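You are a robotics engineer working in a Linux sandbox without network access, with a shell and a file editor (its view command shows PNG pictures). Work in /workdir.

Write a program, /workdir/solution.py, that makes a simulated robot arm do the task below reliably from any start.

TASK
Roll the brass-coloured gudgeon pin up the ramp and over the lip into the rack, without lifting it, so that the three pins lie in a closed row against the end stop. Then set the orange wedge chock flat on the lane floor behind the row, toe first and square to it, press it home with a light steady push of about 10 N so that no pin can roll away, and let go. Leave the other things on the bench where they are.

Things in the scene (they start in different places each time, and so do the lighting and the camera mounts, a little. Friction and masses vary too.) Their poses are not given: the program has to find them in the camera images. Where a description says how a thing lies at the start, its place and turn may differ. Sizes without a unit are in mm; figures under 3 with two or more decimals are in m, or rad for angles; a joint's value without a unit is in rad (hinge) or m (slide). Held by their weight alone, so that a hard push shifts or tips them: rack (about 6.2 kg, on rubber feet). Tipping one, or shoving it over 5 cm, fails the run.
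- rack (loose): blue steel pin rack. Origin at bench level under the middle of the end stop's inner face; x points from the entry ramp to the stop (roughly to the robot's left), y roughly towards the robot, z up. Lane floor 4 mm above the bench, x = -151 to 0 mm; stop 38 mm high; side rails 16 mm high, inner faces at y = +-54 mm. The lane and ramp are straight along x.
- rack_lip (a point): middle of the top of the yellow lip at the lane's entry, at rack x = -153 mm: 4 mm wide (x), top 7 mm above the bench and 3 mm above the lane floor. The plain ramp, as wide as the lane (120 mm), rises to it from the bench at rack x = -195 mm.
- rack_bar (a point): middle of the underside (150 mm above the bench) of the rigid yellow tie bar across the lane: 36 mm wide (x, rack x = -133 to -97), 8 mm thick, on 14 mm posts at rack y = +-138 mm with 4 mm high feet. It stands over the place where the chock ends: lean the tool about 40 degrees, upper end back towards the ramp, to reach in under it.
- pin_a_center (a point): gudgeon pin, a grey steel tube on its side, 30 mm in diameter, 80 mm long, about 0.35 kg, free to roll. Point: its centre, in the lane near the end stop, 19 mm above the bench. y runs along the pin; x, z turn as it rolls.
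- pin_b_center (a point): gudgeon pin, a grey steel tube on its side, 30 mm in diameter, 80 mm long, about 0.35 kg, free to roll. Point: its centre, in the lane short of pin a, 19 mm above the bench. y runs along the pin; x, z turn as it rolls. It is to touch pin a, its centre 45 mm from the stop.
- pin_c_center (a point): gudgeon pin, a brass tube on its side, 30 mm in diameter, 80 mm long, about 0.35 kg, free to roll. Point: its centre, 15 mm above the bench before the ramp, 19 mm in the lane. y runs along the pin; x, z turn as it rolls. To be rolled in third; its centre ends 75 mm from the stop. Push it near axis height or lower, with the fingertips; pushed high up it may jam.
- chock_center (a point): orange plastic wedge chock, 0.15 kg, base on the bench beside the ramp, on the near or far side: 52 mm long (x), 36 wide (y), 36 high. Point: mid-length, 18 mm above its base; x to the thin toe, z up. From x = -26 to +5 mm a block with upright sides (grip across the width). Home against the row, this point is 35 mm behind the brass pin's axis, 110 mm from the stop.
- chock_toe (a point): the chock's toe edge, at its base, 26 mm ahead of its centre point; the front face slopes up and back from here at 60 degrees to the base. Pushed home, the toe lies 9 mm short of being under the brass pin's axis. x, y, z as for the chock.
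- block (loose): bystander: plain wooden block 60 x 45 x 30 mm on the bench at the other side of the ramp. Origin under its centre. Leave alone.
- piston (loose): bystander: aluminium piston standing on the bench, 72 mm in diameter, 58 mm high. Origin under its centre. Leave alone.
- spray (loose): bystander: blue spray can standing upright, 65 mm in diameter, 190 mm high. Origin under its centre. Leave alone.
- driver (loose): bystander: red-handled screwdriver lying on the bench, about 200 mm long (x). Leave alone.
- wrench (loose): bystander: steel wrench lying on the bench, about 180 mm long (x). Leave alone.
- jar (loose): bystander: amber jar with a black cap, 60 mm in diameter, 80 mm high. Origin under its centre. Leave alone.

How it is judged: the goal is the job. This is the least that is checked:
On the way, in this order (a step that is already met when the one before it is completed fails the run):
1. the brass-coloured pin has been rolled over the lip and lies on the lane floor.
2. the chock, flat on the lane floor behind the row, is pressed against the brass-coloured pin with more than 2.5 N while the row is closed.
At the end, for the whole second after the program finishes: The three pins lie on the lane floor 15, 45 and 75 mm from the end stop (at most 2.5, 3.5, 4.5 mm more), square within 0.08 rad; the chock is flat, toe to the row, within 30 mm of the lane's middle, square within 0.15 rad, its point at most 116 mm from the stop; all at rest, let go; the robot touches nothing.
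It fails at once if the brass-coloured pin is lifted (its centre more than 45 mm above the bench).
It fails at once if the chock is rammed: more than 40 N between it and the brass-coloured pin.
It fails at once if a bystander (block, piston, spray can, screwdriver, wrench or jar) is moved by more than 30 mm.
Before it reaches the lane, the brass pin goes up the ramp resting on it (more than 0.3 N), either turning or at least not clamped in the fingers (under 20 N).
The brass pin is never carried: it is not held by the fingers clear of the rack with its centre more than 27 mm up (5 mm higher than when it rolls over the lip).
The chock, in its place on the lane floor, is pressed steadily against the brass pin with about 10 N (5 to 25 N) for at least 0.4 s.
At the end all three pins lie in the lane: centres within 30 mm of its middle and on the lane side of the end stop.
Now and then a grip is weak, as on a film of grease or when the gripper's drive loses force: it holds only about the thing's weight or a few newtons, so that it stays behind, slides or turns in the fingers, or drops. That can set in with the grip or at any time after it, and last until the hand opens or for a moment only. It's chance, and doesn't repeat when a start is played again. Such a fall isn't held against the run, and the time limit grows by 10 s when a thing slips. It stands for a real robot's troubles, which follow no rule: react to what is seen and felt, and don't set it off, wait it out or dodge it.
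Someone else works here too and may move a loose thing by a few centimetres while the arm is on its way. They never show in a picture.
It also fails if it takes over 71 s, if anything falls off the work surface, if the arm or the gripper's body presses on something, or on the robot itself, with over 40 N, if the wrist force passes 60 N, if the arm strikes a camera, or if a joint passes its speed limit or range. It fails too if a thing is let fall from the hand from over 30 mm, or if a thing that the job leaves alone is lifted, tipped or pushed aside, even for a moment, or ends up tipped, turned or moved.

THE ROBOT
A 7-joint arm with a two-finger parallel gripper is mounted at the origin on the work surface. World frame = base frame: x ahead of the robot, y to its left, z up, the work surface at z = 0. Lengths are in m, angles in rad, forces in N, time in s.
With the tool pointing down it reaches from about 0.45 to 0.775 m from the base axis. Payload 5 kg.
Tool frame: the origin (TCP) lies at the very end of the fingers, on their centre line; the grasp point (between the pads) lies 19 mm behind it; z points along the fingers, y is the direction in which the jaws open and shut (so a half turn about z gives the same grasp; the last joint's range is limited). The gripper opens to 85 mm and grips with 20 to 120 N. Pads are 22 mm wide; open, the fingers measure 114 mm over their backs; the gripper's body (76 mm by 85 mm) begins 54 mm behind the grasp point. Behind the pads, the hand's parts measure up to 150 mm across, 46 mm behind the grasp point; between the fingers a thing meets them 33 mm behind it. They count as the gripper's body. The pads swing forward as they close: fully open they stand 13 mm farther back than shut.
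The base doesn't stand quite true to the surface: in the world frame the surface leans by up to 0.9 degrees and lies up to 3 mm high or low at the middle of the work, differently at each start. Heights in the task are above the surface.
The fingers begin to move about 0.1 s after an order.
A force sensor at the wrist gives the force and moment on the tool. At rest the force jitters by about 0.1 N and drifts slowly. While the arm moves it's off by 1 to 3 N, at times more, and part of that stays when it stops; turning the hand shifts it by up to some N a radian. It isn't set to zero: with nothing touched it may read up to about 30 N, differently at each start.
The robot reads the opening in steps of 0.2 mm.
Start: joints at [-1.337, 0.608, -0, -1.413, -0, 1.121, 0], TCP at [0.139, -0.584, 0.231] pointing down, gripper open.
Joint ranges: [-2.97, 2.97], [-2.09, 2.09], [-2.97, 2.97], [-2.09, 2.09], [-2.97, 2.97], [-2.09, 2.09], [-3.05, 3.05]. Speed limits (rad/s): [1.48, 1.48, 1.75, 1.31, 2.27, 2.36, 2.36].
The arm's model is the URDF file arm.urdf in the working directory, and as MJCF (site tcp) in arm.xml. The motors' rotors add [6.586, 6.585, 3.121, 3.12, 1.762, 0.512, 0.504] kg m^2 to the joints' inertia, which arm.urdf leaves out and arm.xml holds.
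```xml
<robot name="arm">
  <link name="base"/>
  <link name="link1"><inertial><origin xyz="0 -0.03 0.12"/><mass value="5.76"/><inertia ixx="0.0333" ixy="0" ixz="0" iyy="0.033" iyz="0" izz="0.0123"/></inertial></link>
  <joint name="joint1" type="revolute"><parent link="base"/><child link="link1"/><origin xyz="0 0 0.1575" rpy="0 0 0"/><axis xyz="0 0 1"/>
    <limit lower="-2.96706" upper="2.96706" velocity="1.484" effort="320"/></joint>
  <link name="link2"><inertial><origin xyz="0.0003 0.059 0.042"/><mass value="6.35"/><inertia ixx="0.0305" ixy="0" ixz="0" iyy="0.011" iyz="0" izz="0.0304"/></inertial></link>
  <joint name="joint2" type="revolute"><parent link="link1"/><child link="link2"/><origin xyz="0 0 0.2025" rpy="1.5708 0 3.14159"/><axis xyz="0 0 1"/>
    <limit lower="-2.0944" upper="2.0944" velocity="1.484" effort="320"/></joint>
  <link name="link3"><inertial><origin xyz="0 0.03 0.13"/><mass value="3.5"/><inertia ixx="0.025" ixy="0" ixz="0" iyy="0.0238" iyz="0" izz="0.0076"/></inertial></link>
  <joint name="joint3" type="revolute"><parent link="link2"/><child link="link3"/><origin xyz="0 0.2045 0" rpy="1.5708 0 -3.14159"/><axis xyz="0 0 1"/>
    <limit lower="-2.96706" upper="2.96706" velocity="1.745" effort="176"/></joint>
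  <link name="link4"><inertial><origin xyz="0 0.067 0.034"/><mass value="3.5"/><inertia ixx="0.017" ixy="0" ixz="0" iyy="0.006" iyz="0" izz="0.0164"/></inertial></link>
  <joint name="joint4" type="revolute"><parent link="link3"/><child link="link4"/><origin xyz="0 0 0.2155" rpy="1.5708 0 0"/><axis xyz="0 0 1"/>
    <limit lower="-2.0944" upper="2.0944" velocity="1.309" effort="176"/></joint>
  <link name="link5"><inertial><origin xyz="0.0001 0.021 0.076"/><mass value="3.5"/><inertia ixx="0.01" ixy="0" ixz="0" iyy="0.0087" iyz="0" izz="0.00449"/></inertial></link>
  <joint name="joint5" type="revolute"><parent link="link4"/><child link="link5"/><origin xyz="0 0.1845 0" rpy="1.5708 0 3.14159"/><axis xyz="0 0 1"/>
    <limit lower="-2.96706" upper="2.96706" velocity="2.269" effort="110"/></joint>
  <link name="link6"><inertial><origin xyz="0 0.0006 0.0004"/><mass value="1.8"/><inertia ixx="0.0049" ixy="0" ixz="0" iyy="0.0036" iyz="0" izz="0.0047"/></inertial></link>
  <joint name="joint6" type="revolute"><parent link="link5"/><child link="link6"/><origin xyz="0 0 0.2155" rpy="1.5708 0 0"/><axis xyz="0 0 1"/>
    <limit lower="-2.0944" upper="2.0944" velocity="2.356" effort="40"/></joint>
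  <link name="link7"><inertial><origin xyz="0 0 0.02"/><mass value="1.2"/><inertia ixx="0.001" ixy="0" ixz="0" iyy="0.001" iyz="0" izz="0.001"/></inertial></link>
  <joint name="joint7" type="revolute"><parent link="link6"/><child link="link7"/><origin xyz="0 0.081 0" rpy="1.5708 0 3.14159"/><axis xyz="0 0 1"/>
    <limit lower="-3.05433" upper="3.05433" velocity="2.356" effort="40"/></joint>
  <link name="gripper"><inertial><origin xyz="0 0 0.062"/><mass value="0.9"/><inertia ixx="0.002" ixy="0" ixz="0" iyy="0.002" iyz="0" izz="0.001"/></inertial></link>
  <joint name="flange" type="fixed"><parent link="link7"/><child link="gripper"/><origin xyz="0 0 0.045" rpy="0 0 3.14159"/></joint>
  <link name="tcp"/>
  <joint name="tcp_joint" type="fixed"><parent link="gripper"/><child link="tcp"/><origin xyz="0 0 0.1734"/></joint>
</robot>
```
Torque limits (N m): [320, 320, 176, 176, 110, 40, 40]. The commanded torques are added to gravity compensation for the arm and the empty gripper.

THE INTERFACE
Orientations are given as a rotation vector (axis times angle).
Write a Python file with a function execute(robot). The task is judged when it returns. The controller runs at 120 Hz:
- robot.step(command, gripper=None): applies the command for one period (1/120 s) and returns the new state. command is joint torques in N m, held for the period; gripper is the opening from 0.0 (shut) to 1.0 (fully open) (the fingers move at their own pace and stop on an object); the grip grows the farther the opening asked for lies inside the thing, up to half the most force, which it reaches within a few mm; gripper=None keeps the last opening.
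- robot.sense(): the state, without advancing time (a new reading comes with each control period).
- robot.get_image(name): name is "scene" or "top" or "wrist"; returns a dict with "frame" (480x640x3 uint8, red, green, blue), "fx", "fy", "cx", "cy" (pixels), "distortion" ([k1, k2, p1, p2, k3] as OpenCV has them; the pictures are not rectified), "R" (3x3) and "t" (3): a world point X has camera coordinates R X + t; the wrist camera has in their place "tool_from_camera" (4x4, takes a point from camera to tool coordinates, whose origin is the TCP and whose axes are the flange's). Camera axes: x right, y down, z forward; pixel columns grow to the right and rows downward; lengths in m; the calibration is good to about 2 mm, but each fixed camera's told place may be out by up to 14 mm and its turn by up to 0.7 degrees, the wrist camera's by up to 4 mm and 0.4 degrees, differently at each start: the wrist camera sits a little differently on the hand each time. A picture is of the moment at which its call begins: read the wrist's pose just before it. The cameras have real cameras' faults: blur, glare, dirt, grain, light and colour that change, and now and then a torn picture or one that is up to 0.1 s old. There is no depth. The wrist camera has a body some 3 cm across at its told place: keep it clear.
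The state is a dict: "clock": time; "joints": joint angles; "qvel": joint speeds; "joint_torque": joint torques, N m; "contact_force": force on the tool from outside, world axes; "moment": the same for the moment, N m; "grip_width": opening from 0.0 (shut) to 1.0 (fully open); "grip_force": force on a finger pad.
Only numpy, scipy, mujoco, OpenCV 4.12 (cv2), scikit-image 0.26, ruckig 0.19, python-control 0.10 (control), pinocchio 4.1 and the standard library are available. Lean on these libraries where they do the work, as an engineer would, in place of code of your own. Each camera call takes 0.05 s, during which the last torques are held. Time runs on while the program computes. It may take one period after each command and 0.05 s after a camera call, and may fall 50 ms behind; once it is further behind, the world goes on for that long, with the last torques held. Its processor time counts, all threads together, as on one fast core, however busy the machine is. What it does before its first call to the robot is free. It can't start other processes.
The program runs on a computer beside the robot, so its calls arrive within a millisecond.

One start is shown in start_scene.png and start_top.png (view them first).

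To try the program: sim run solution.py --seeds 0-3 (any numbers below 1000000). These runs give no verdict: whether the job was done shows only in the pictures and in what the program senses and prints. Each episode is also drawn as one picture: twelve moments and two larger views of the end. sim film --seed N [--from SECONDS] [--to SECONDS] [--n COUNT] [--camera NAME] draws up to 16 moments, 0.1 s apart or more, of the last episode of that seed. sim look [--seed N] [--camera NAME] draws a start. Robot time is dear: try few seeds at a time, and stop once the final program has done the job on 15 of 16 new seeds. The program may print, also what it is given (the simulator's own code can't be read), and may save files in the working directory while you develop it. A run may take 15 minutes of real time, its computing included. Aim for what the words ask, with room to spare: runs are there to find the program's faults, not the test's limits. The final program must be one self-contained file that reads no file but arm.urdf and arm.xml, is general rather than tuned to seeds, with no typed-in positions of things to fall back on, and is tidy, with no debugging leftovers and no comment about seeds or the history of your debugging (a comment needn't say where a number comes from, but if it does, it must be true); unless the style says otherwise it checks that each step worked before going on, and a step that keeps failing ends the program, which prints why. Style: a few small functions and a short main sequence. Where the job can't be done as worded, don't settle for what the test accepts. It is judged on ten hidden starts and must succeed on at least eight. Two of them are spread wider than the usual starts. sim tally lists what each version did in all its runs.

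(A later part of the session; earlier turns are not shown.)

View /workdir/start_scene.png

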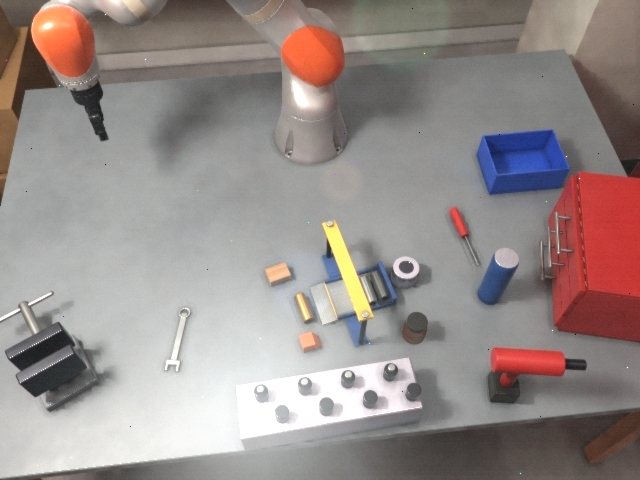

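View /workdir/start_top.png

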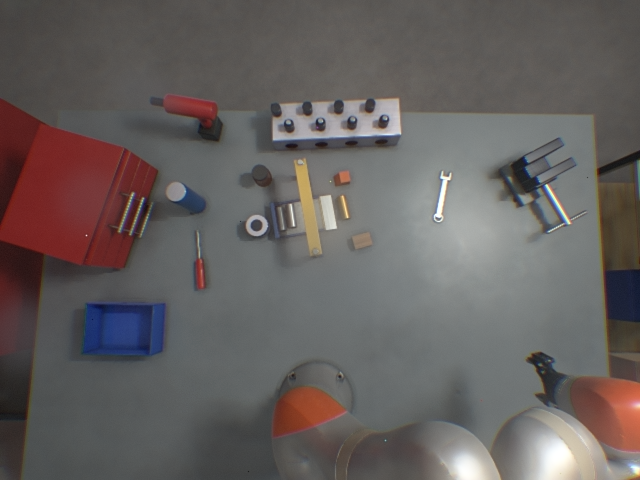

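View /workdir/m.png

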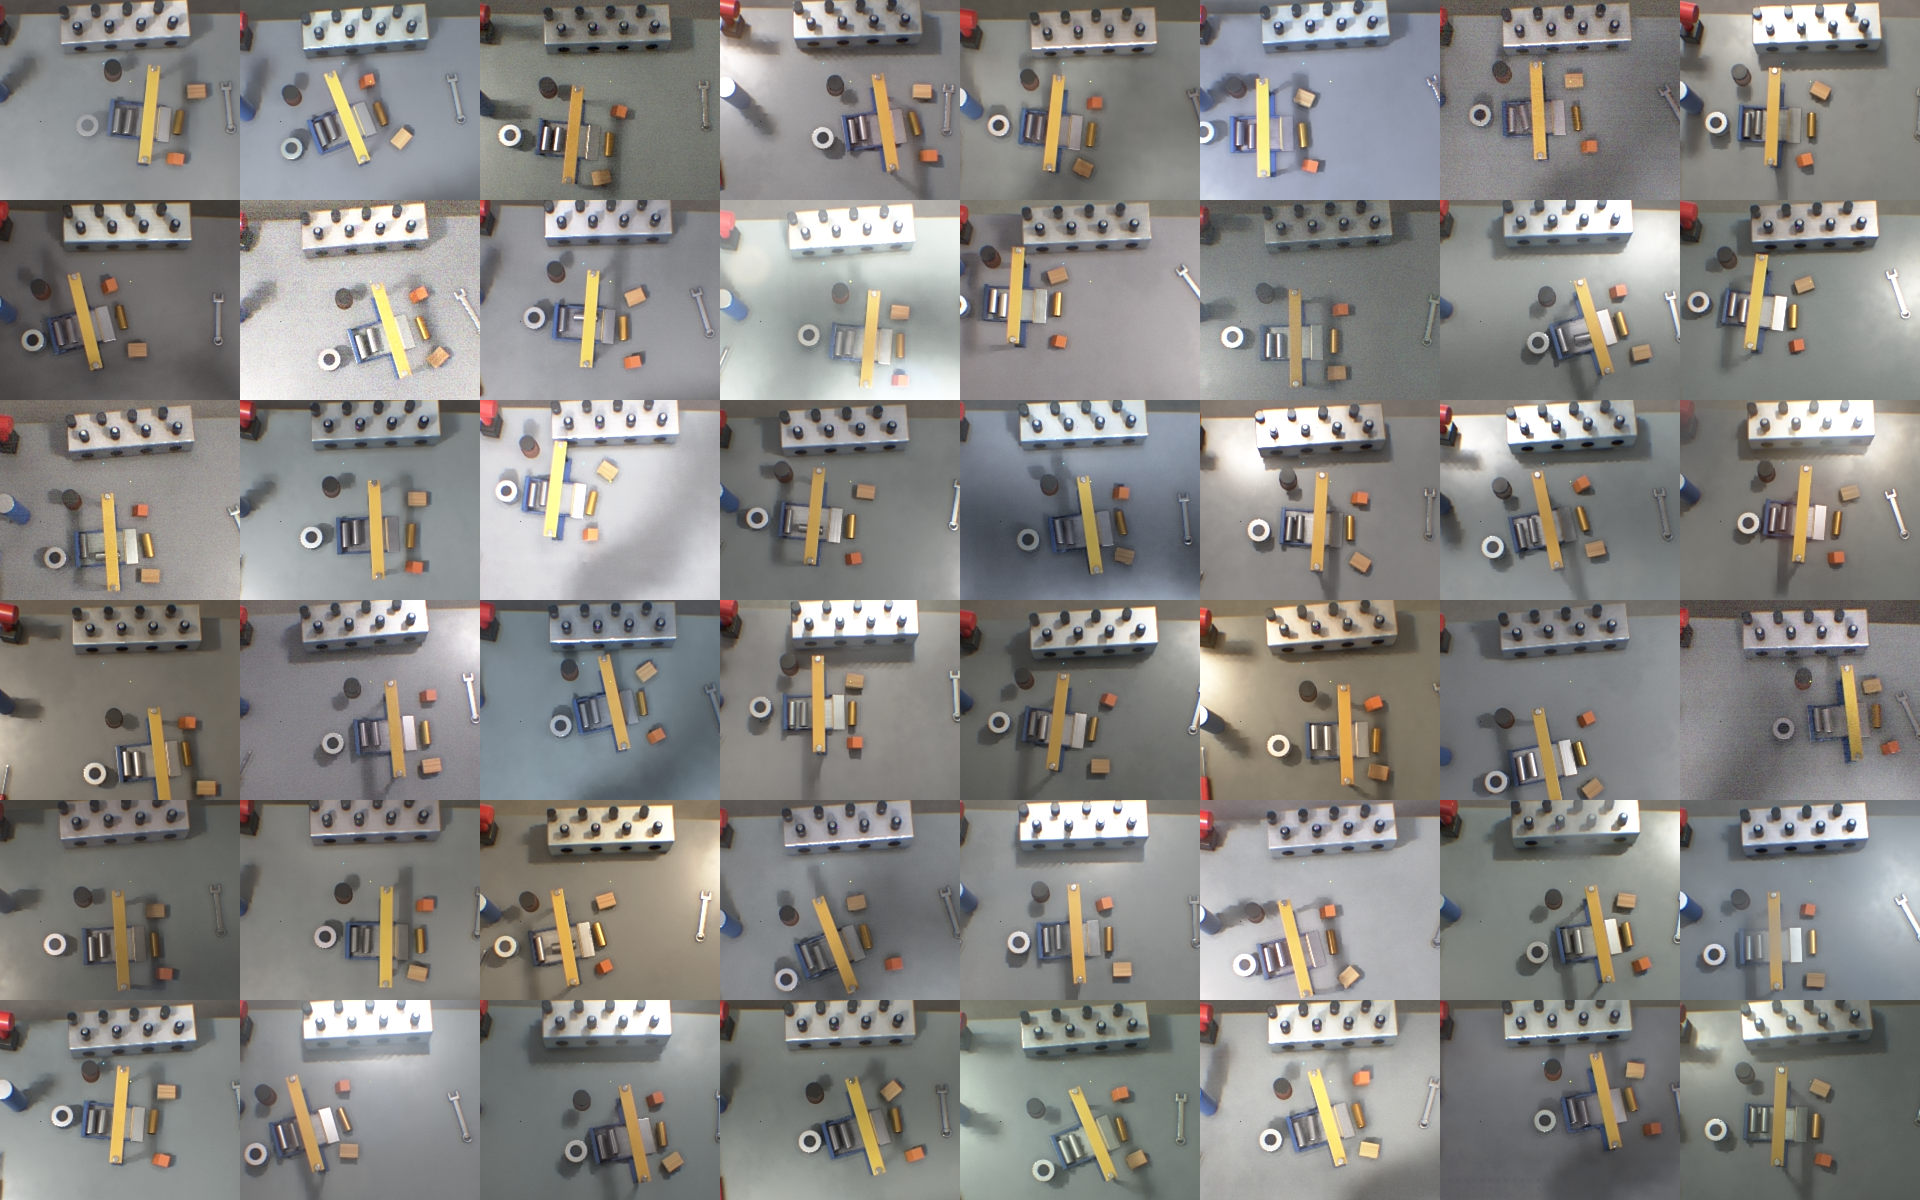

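```bash
cd /workdir; mkdir -p data/scene; for s in 10 14 16 19 34 35 26 6; do p=$(sim look --seed $s --camera scene | awk '{print $2}'); cp $p data/scene/$s.png; done; cat > dev/z.py <<'E'
import cv2,numpy as np,sys
def crop(f,w):
    i=cv2.imread(f);h=cv2.cvtColor(i,cv2.COLOR_BGR2HSV);m=cv2.inRange(h,(16,90,110),(35,255,255));m[:90]=0;m[390:]=0;m[:,:200]=0;m[:,460:]=0
    n,l,st,c=cv2.connectedComponentsWithStats(m);c=c[1+st[1:,4].argmax()].astype(int)
    return cv2.resize(i[c[1]-w:c[1]+w,c[0]-w:c[0]+w],(480,480),interpolation=cv2.INTER_CUBIC)
S=[10,14,16,19,34,35,26,6]
r=[]
for k in (0,4):
  r+=[np.hstack([crop(f'data/top/{s}.png',55) for s in S[k:k+4]]),np.hstack([crop(f'data/scene/{s}.png',65) for s in S[k:k+4]])]
cv2.imwrite('m.png',np.vstack(r))
E
python dev/z.py
```

View /workdir/m.png

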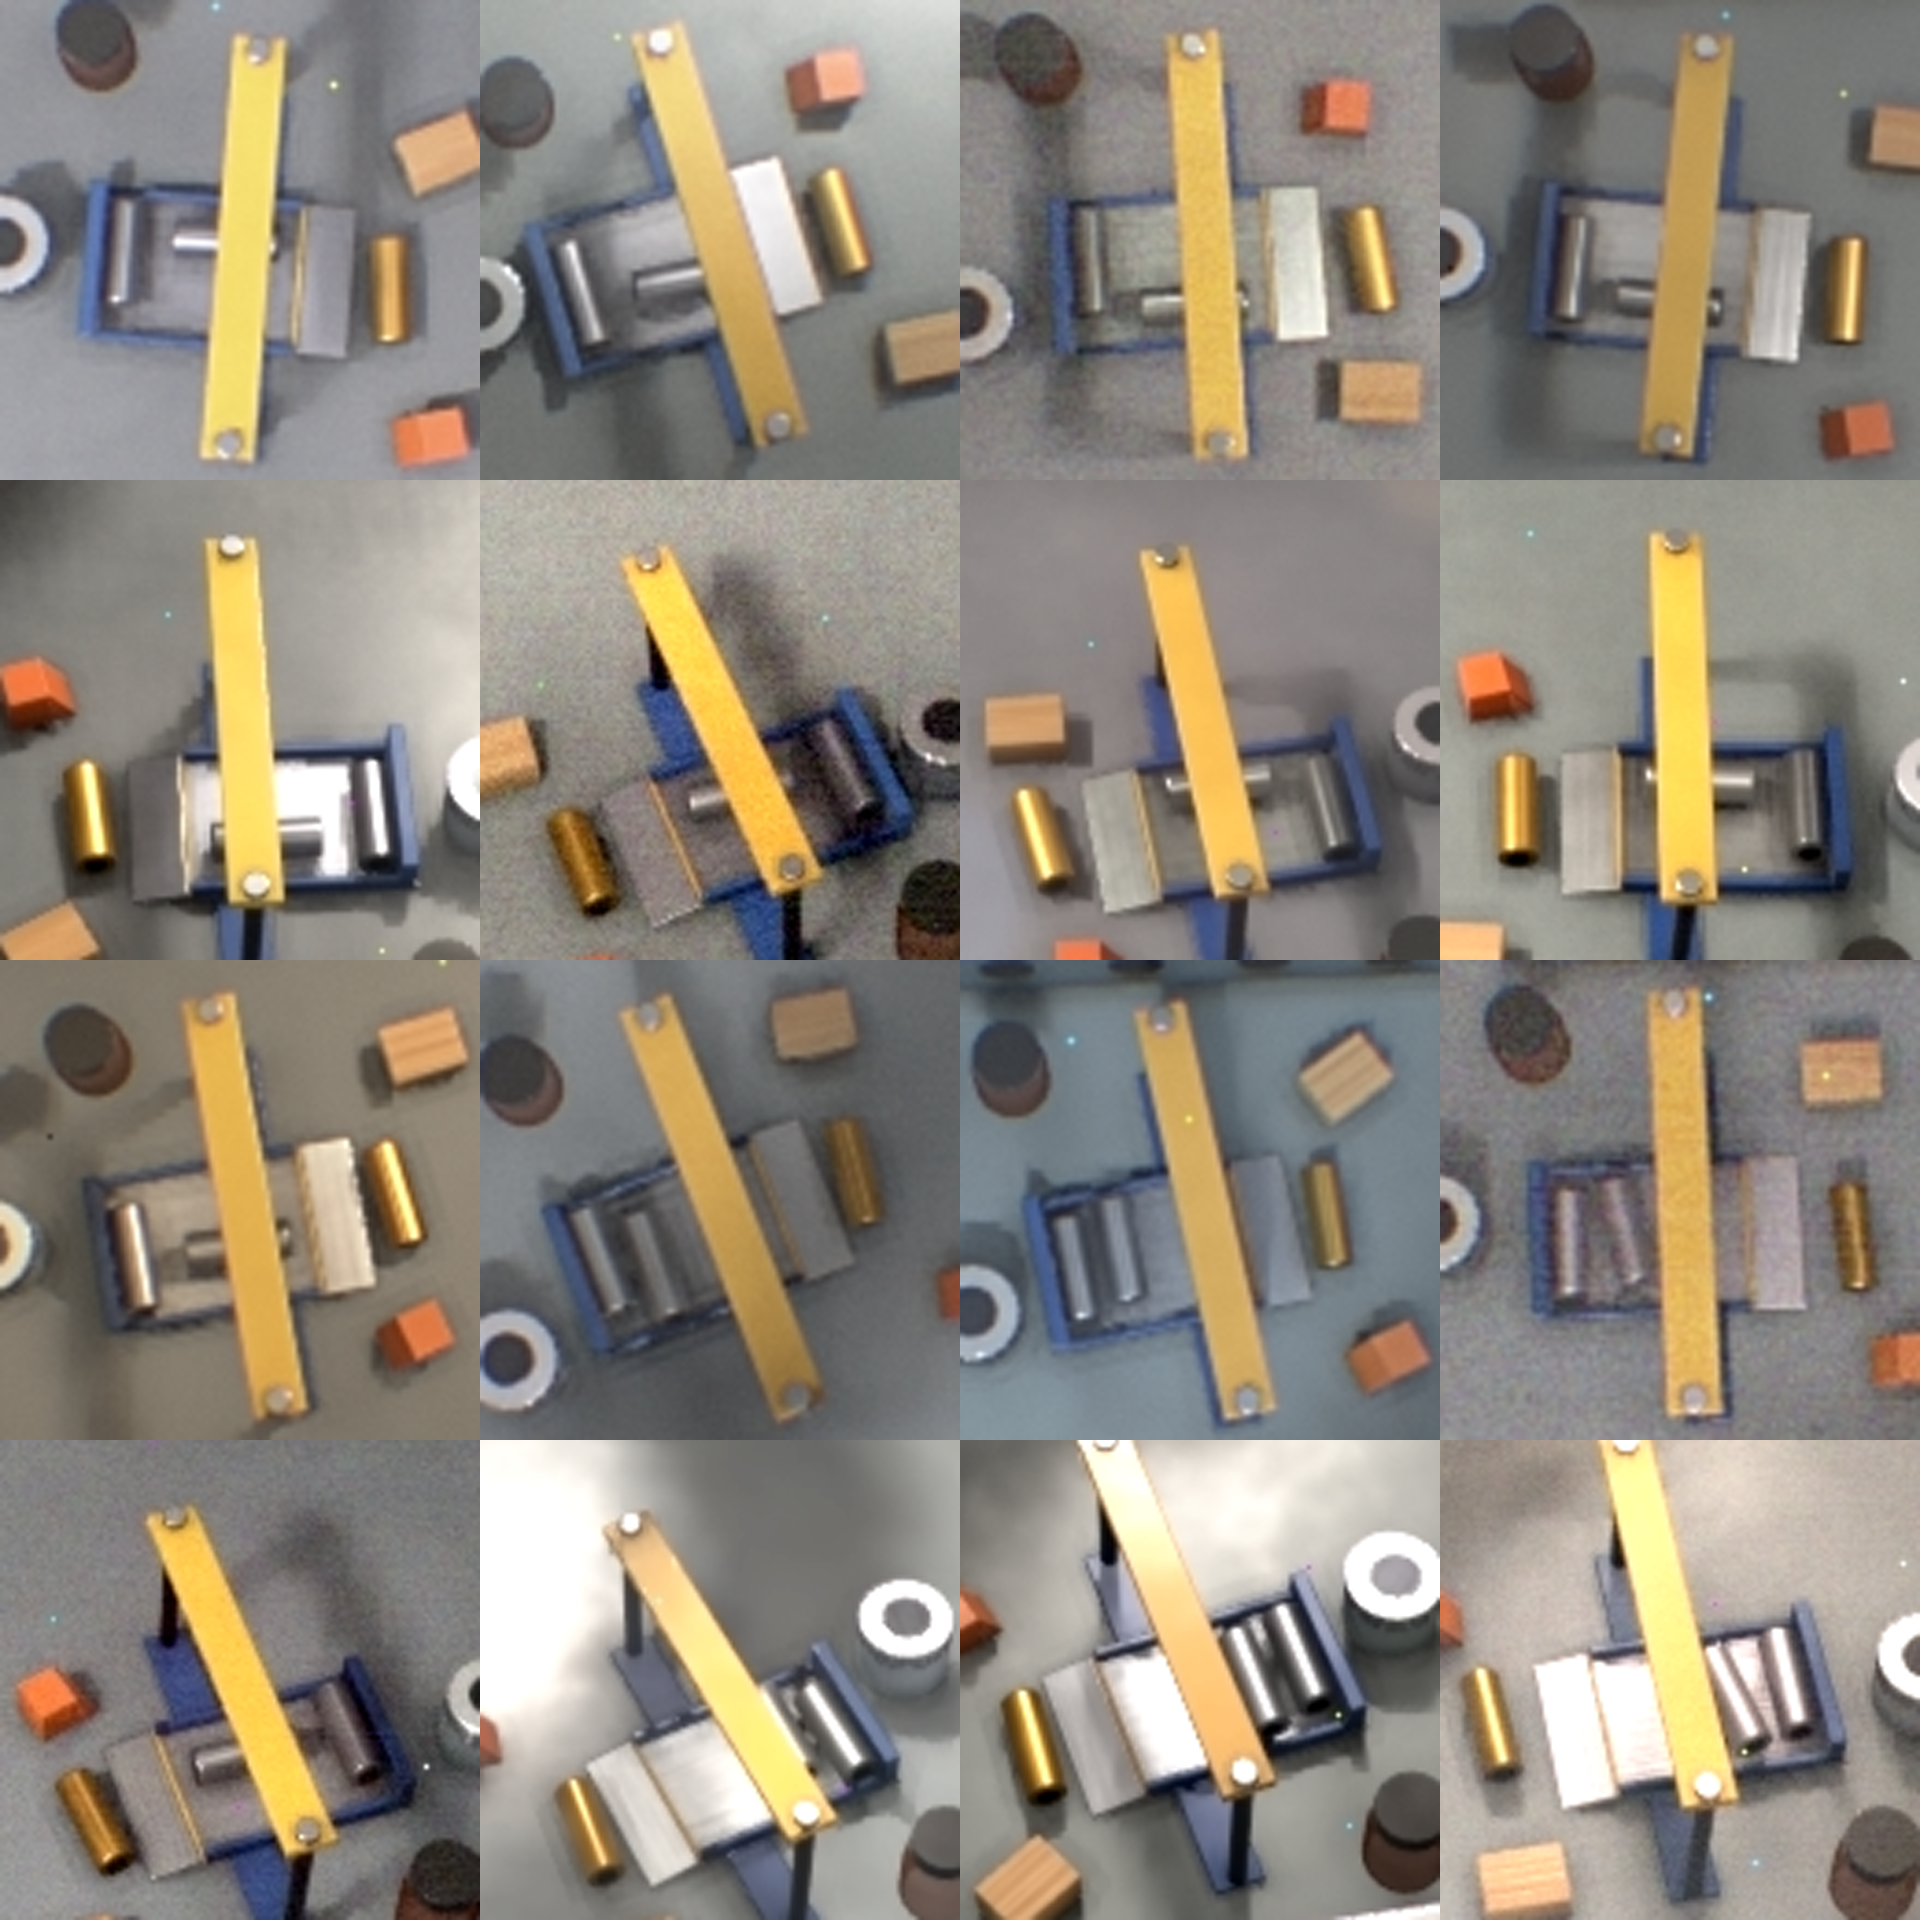

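```bash
cd /workdir; for s in $(seq 48 143); do p=$(sim look --seed $s --camera top | awk '{print $2}'); cp $p data/top/$s.png; done; cat > dev/z.py <<'E'
import cv2,numpy as np,sys
def crop(s,w=60):
    i=cv2.imread(f'data/top/{s}.png');h=cv2.cvtColor(i,cv2.COLOR_BGR2HSV);m=cv2.inRange(h,(16,90,110),(35,255,255));m[:90]=0;m[390:]=0;m[:,:200]=0;m[:,460:]=0
    n,l,st,c=cv2.connectedComponentsWithStats(m);c=c[1+st[1:,4].argmax()].astype(int)+[10,0]
    o=cv2.resize(i[c[1]-w:c[1]+w,c[0]-w:c[0]+w],(240,240),interpolation=cv2.INTER_CUBIC);cv2.putText(o,str(s),(2,16),0,.6,(0,255,0),2);return o
for k,b in enumerate((48,96)):
  cv2.imwrite(f'm{k}.png',np.vstack([np.hstack([crop(b+8*r+c) for c in range(8)]) for r in range(6)]))
E
python dev/z.py
```

View /workdir/m0.png

View /workdir/m1.png

```text
Traceback (most recent call last):
  File "/workdir/dev/z.py", line 7, in <module>
    cv2.imwrite(f'm{k}.png',np.vstack([np.hstack([crop(b+8*r+c) for c in range(8)]) for r in range(6)]))
                                                  ~~~~^^^^^^^^^
  File "/workdir/dev/z.py", line 4, in crop
    n,l,st,c=cv2.connectedComponentsWithStats(m);c=c[1+st[1:,4].argmax()].astype(int)+[10,0]
                                                       ~~~~~~~~~~~~~~~^^
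ValueError: attempt to get argmax of an empty sequence
```

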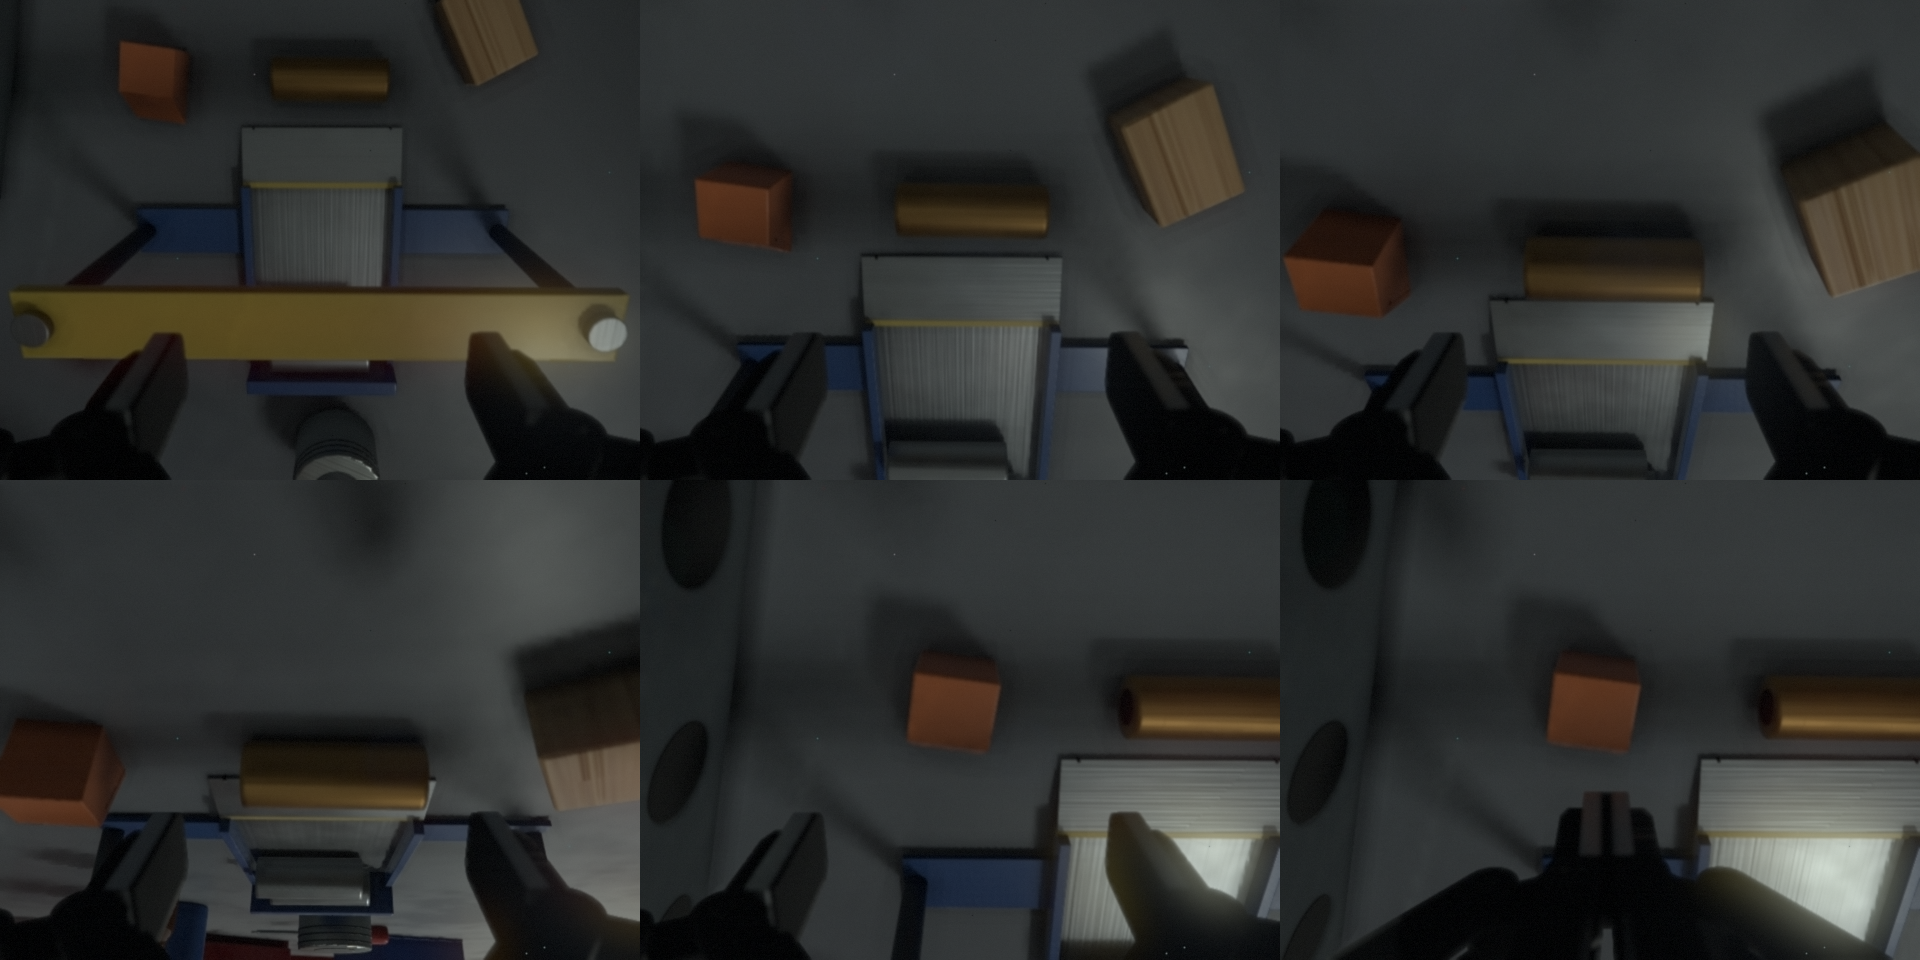

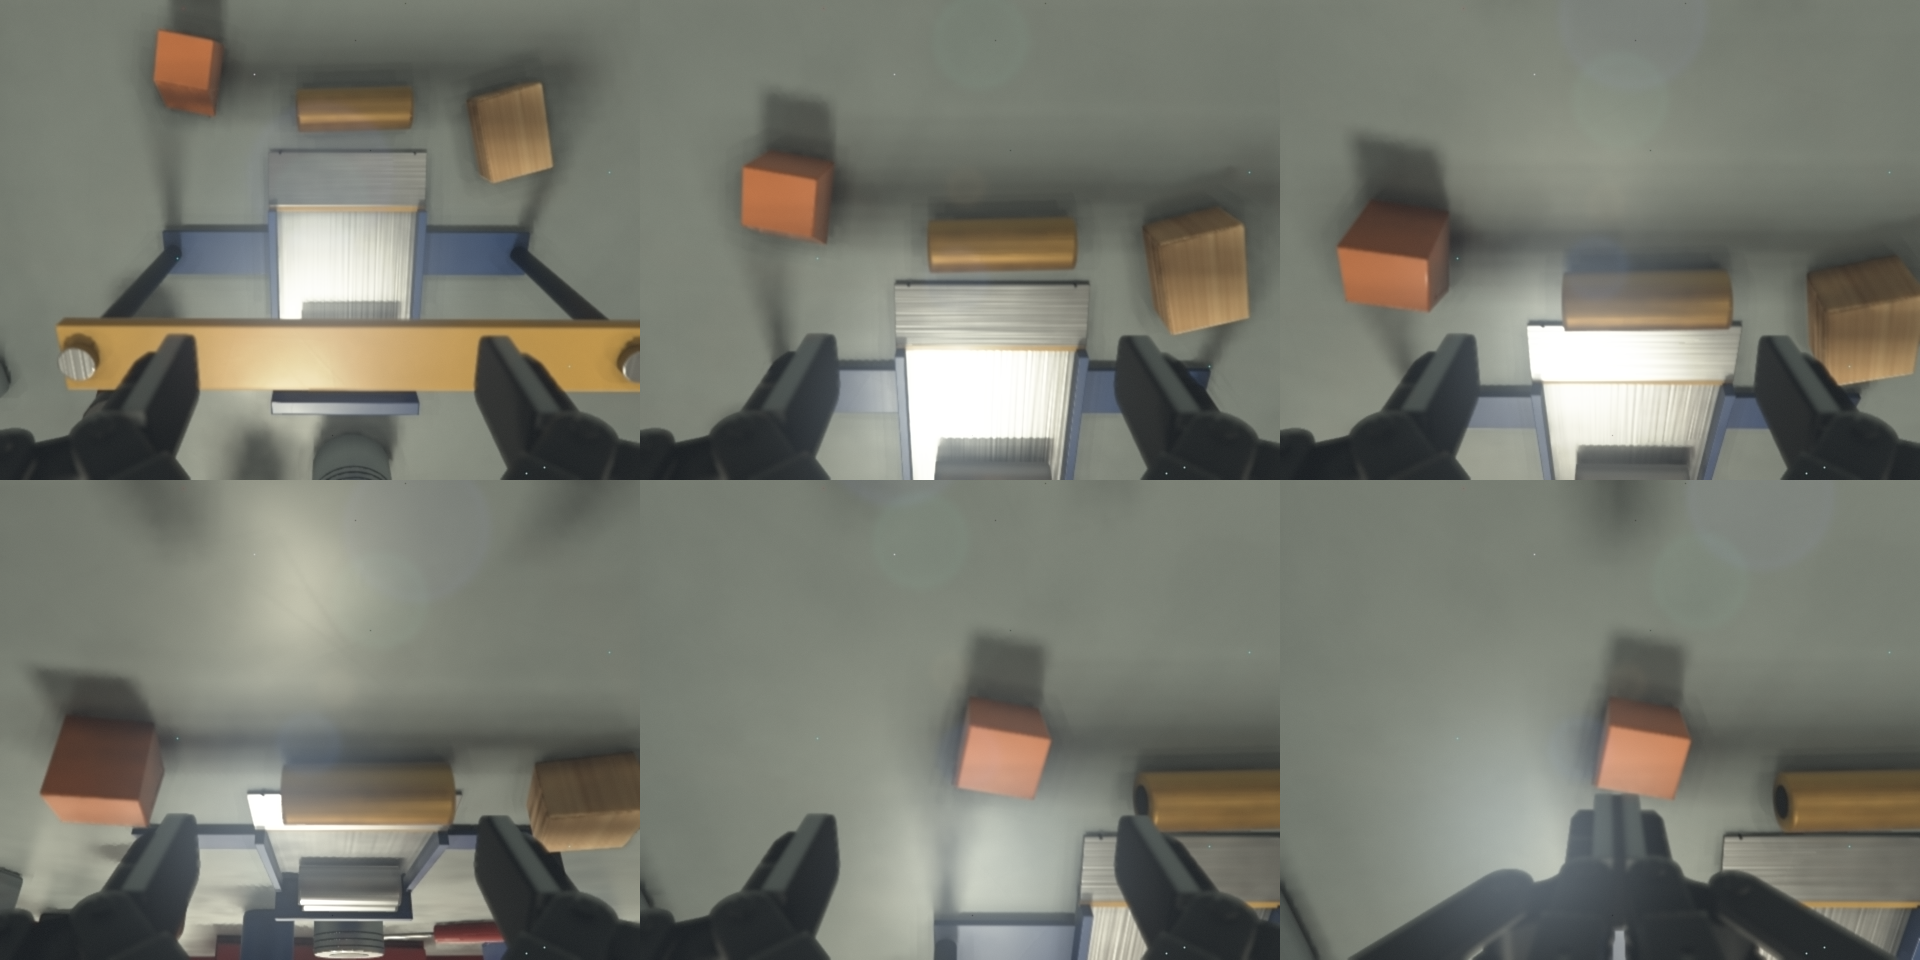

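```bash
cd /workdir; cat > dev/z.py <<'E'
import cv2,numpy as np,sys
def crop(s,w=60):
    i=cv2.imread(f'data/top/{s}.png');b=cv2.cvtColor(cv2.GaussianBlur(i,(5,5),0),cv2.COLOR_BGR2LAB)[...,2].astype(float);b-=np.median(b[120:300,200:460]);b[:90]=0;b[320:]=0;b[:,:200]=0;b[:,460:]=0
    m=(b>.5*b.max()).astype(np.uint8)
    n,l,st,c=cv2.connectedComponentsWithStats(m);c=c[1+st[1:,4].argmax()].astype(int)+[10,0]
    o=cv2.resize(i[c[1]-w:c[1]+w,c[0]-w:c[0]+w],(240,240),interpolation=cv2.INTER_CUBIC);cv2.putText(o,str(s),(2,16),0,.6,(0,255,0),2);return o
for k,b in enumerate((48,96)):
  cv2.imwrite(f's{k}.png',np.vstack([np.hstack([crop(b+8*r+c) for c in range(8)]) for r in range(6)]))
E
python dev/z.py
```

View /workdir/s0.png

View /workdir/s1.png

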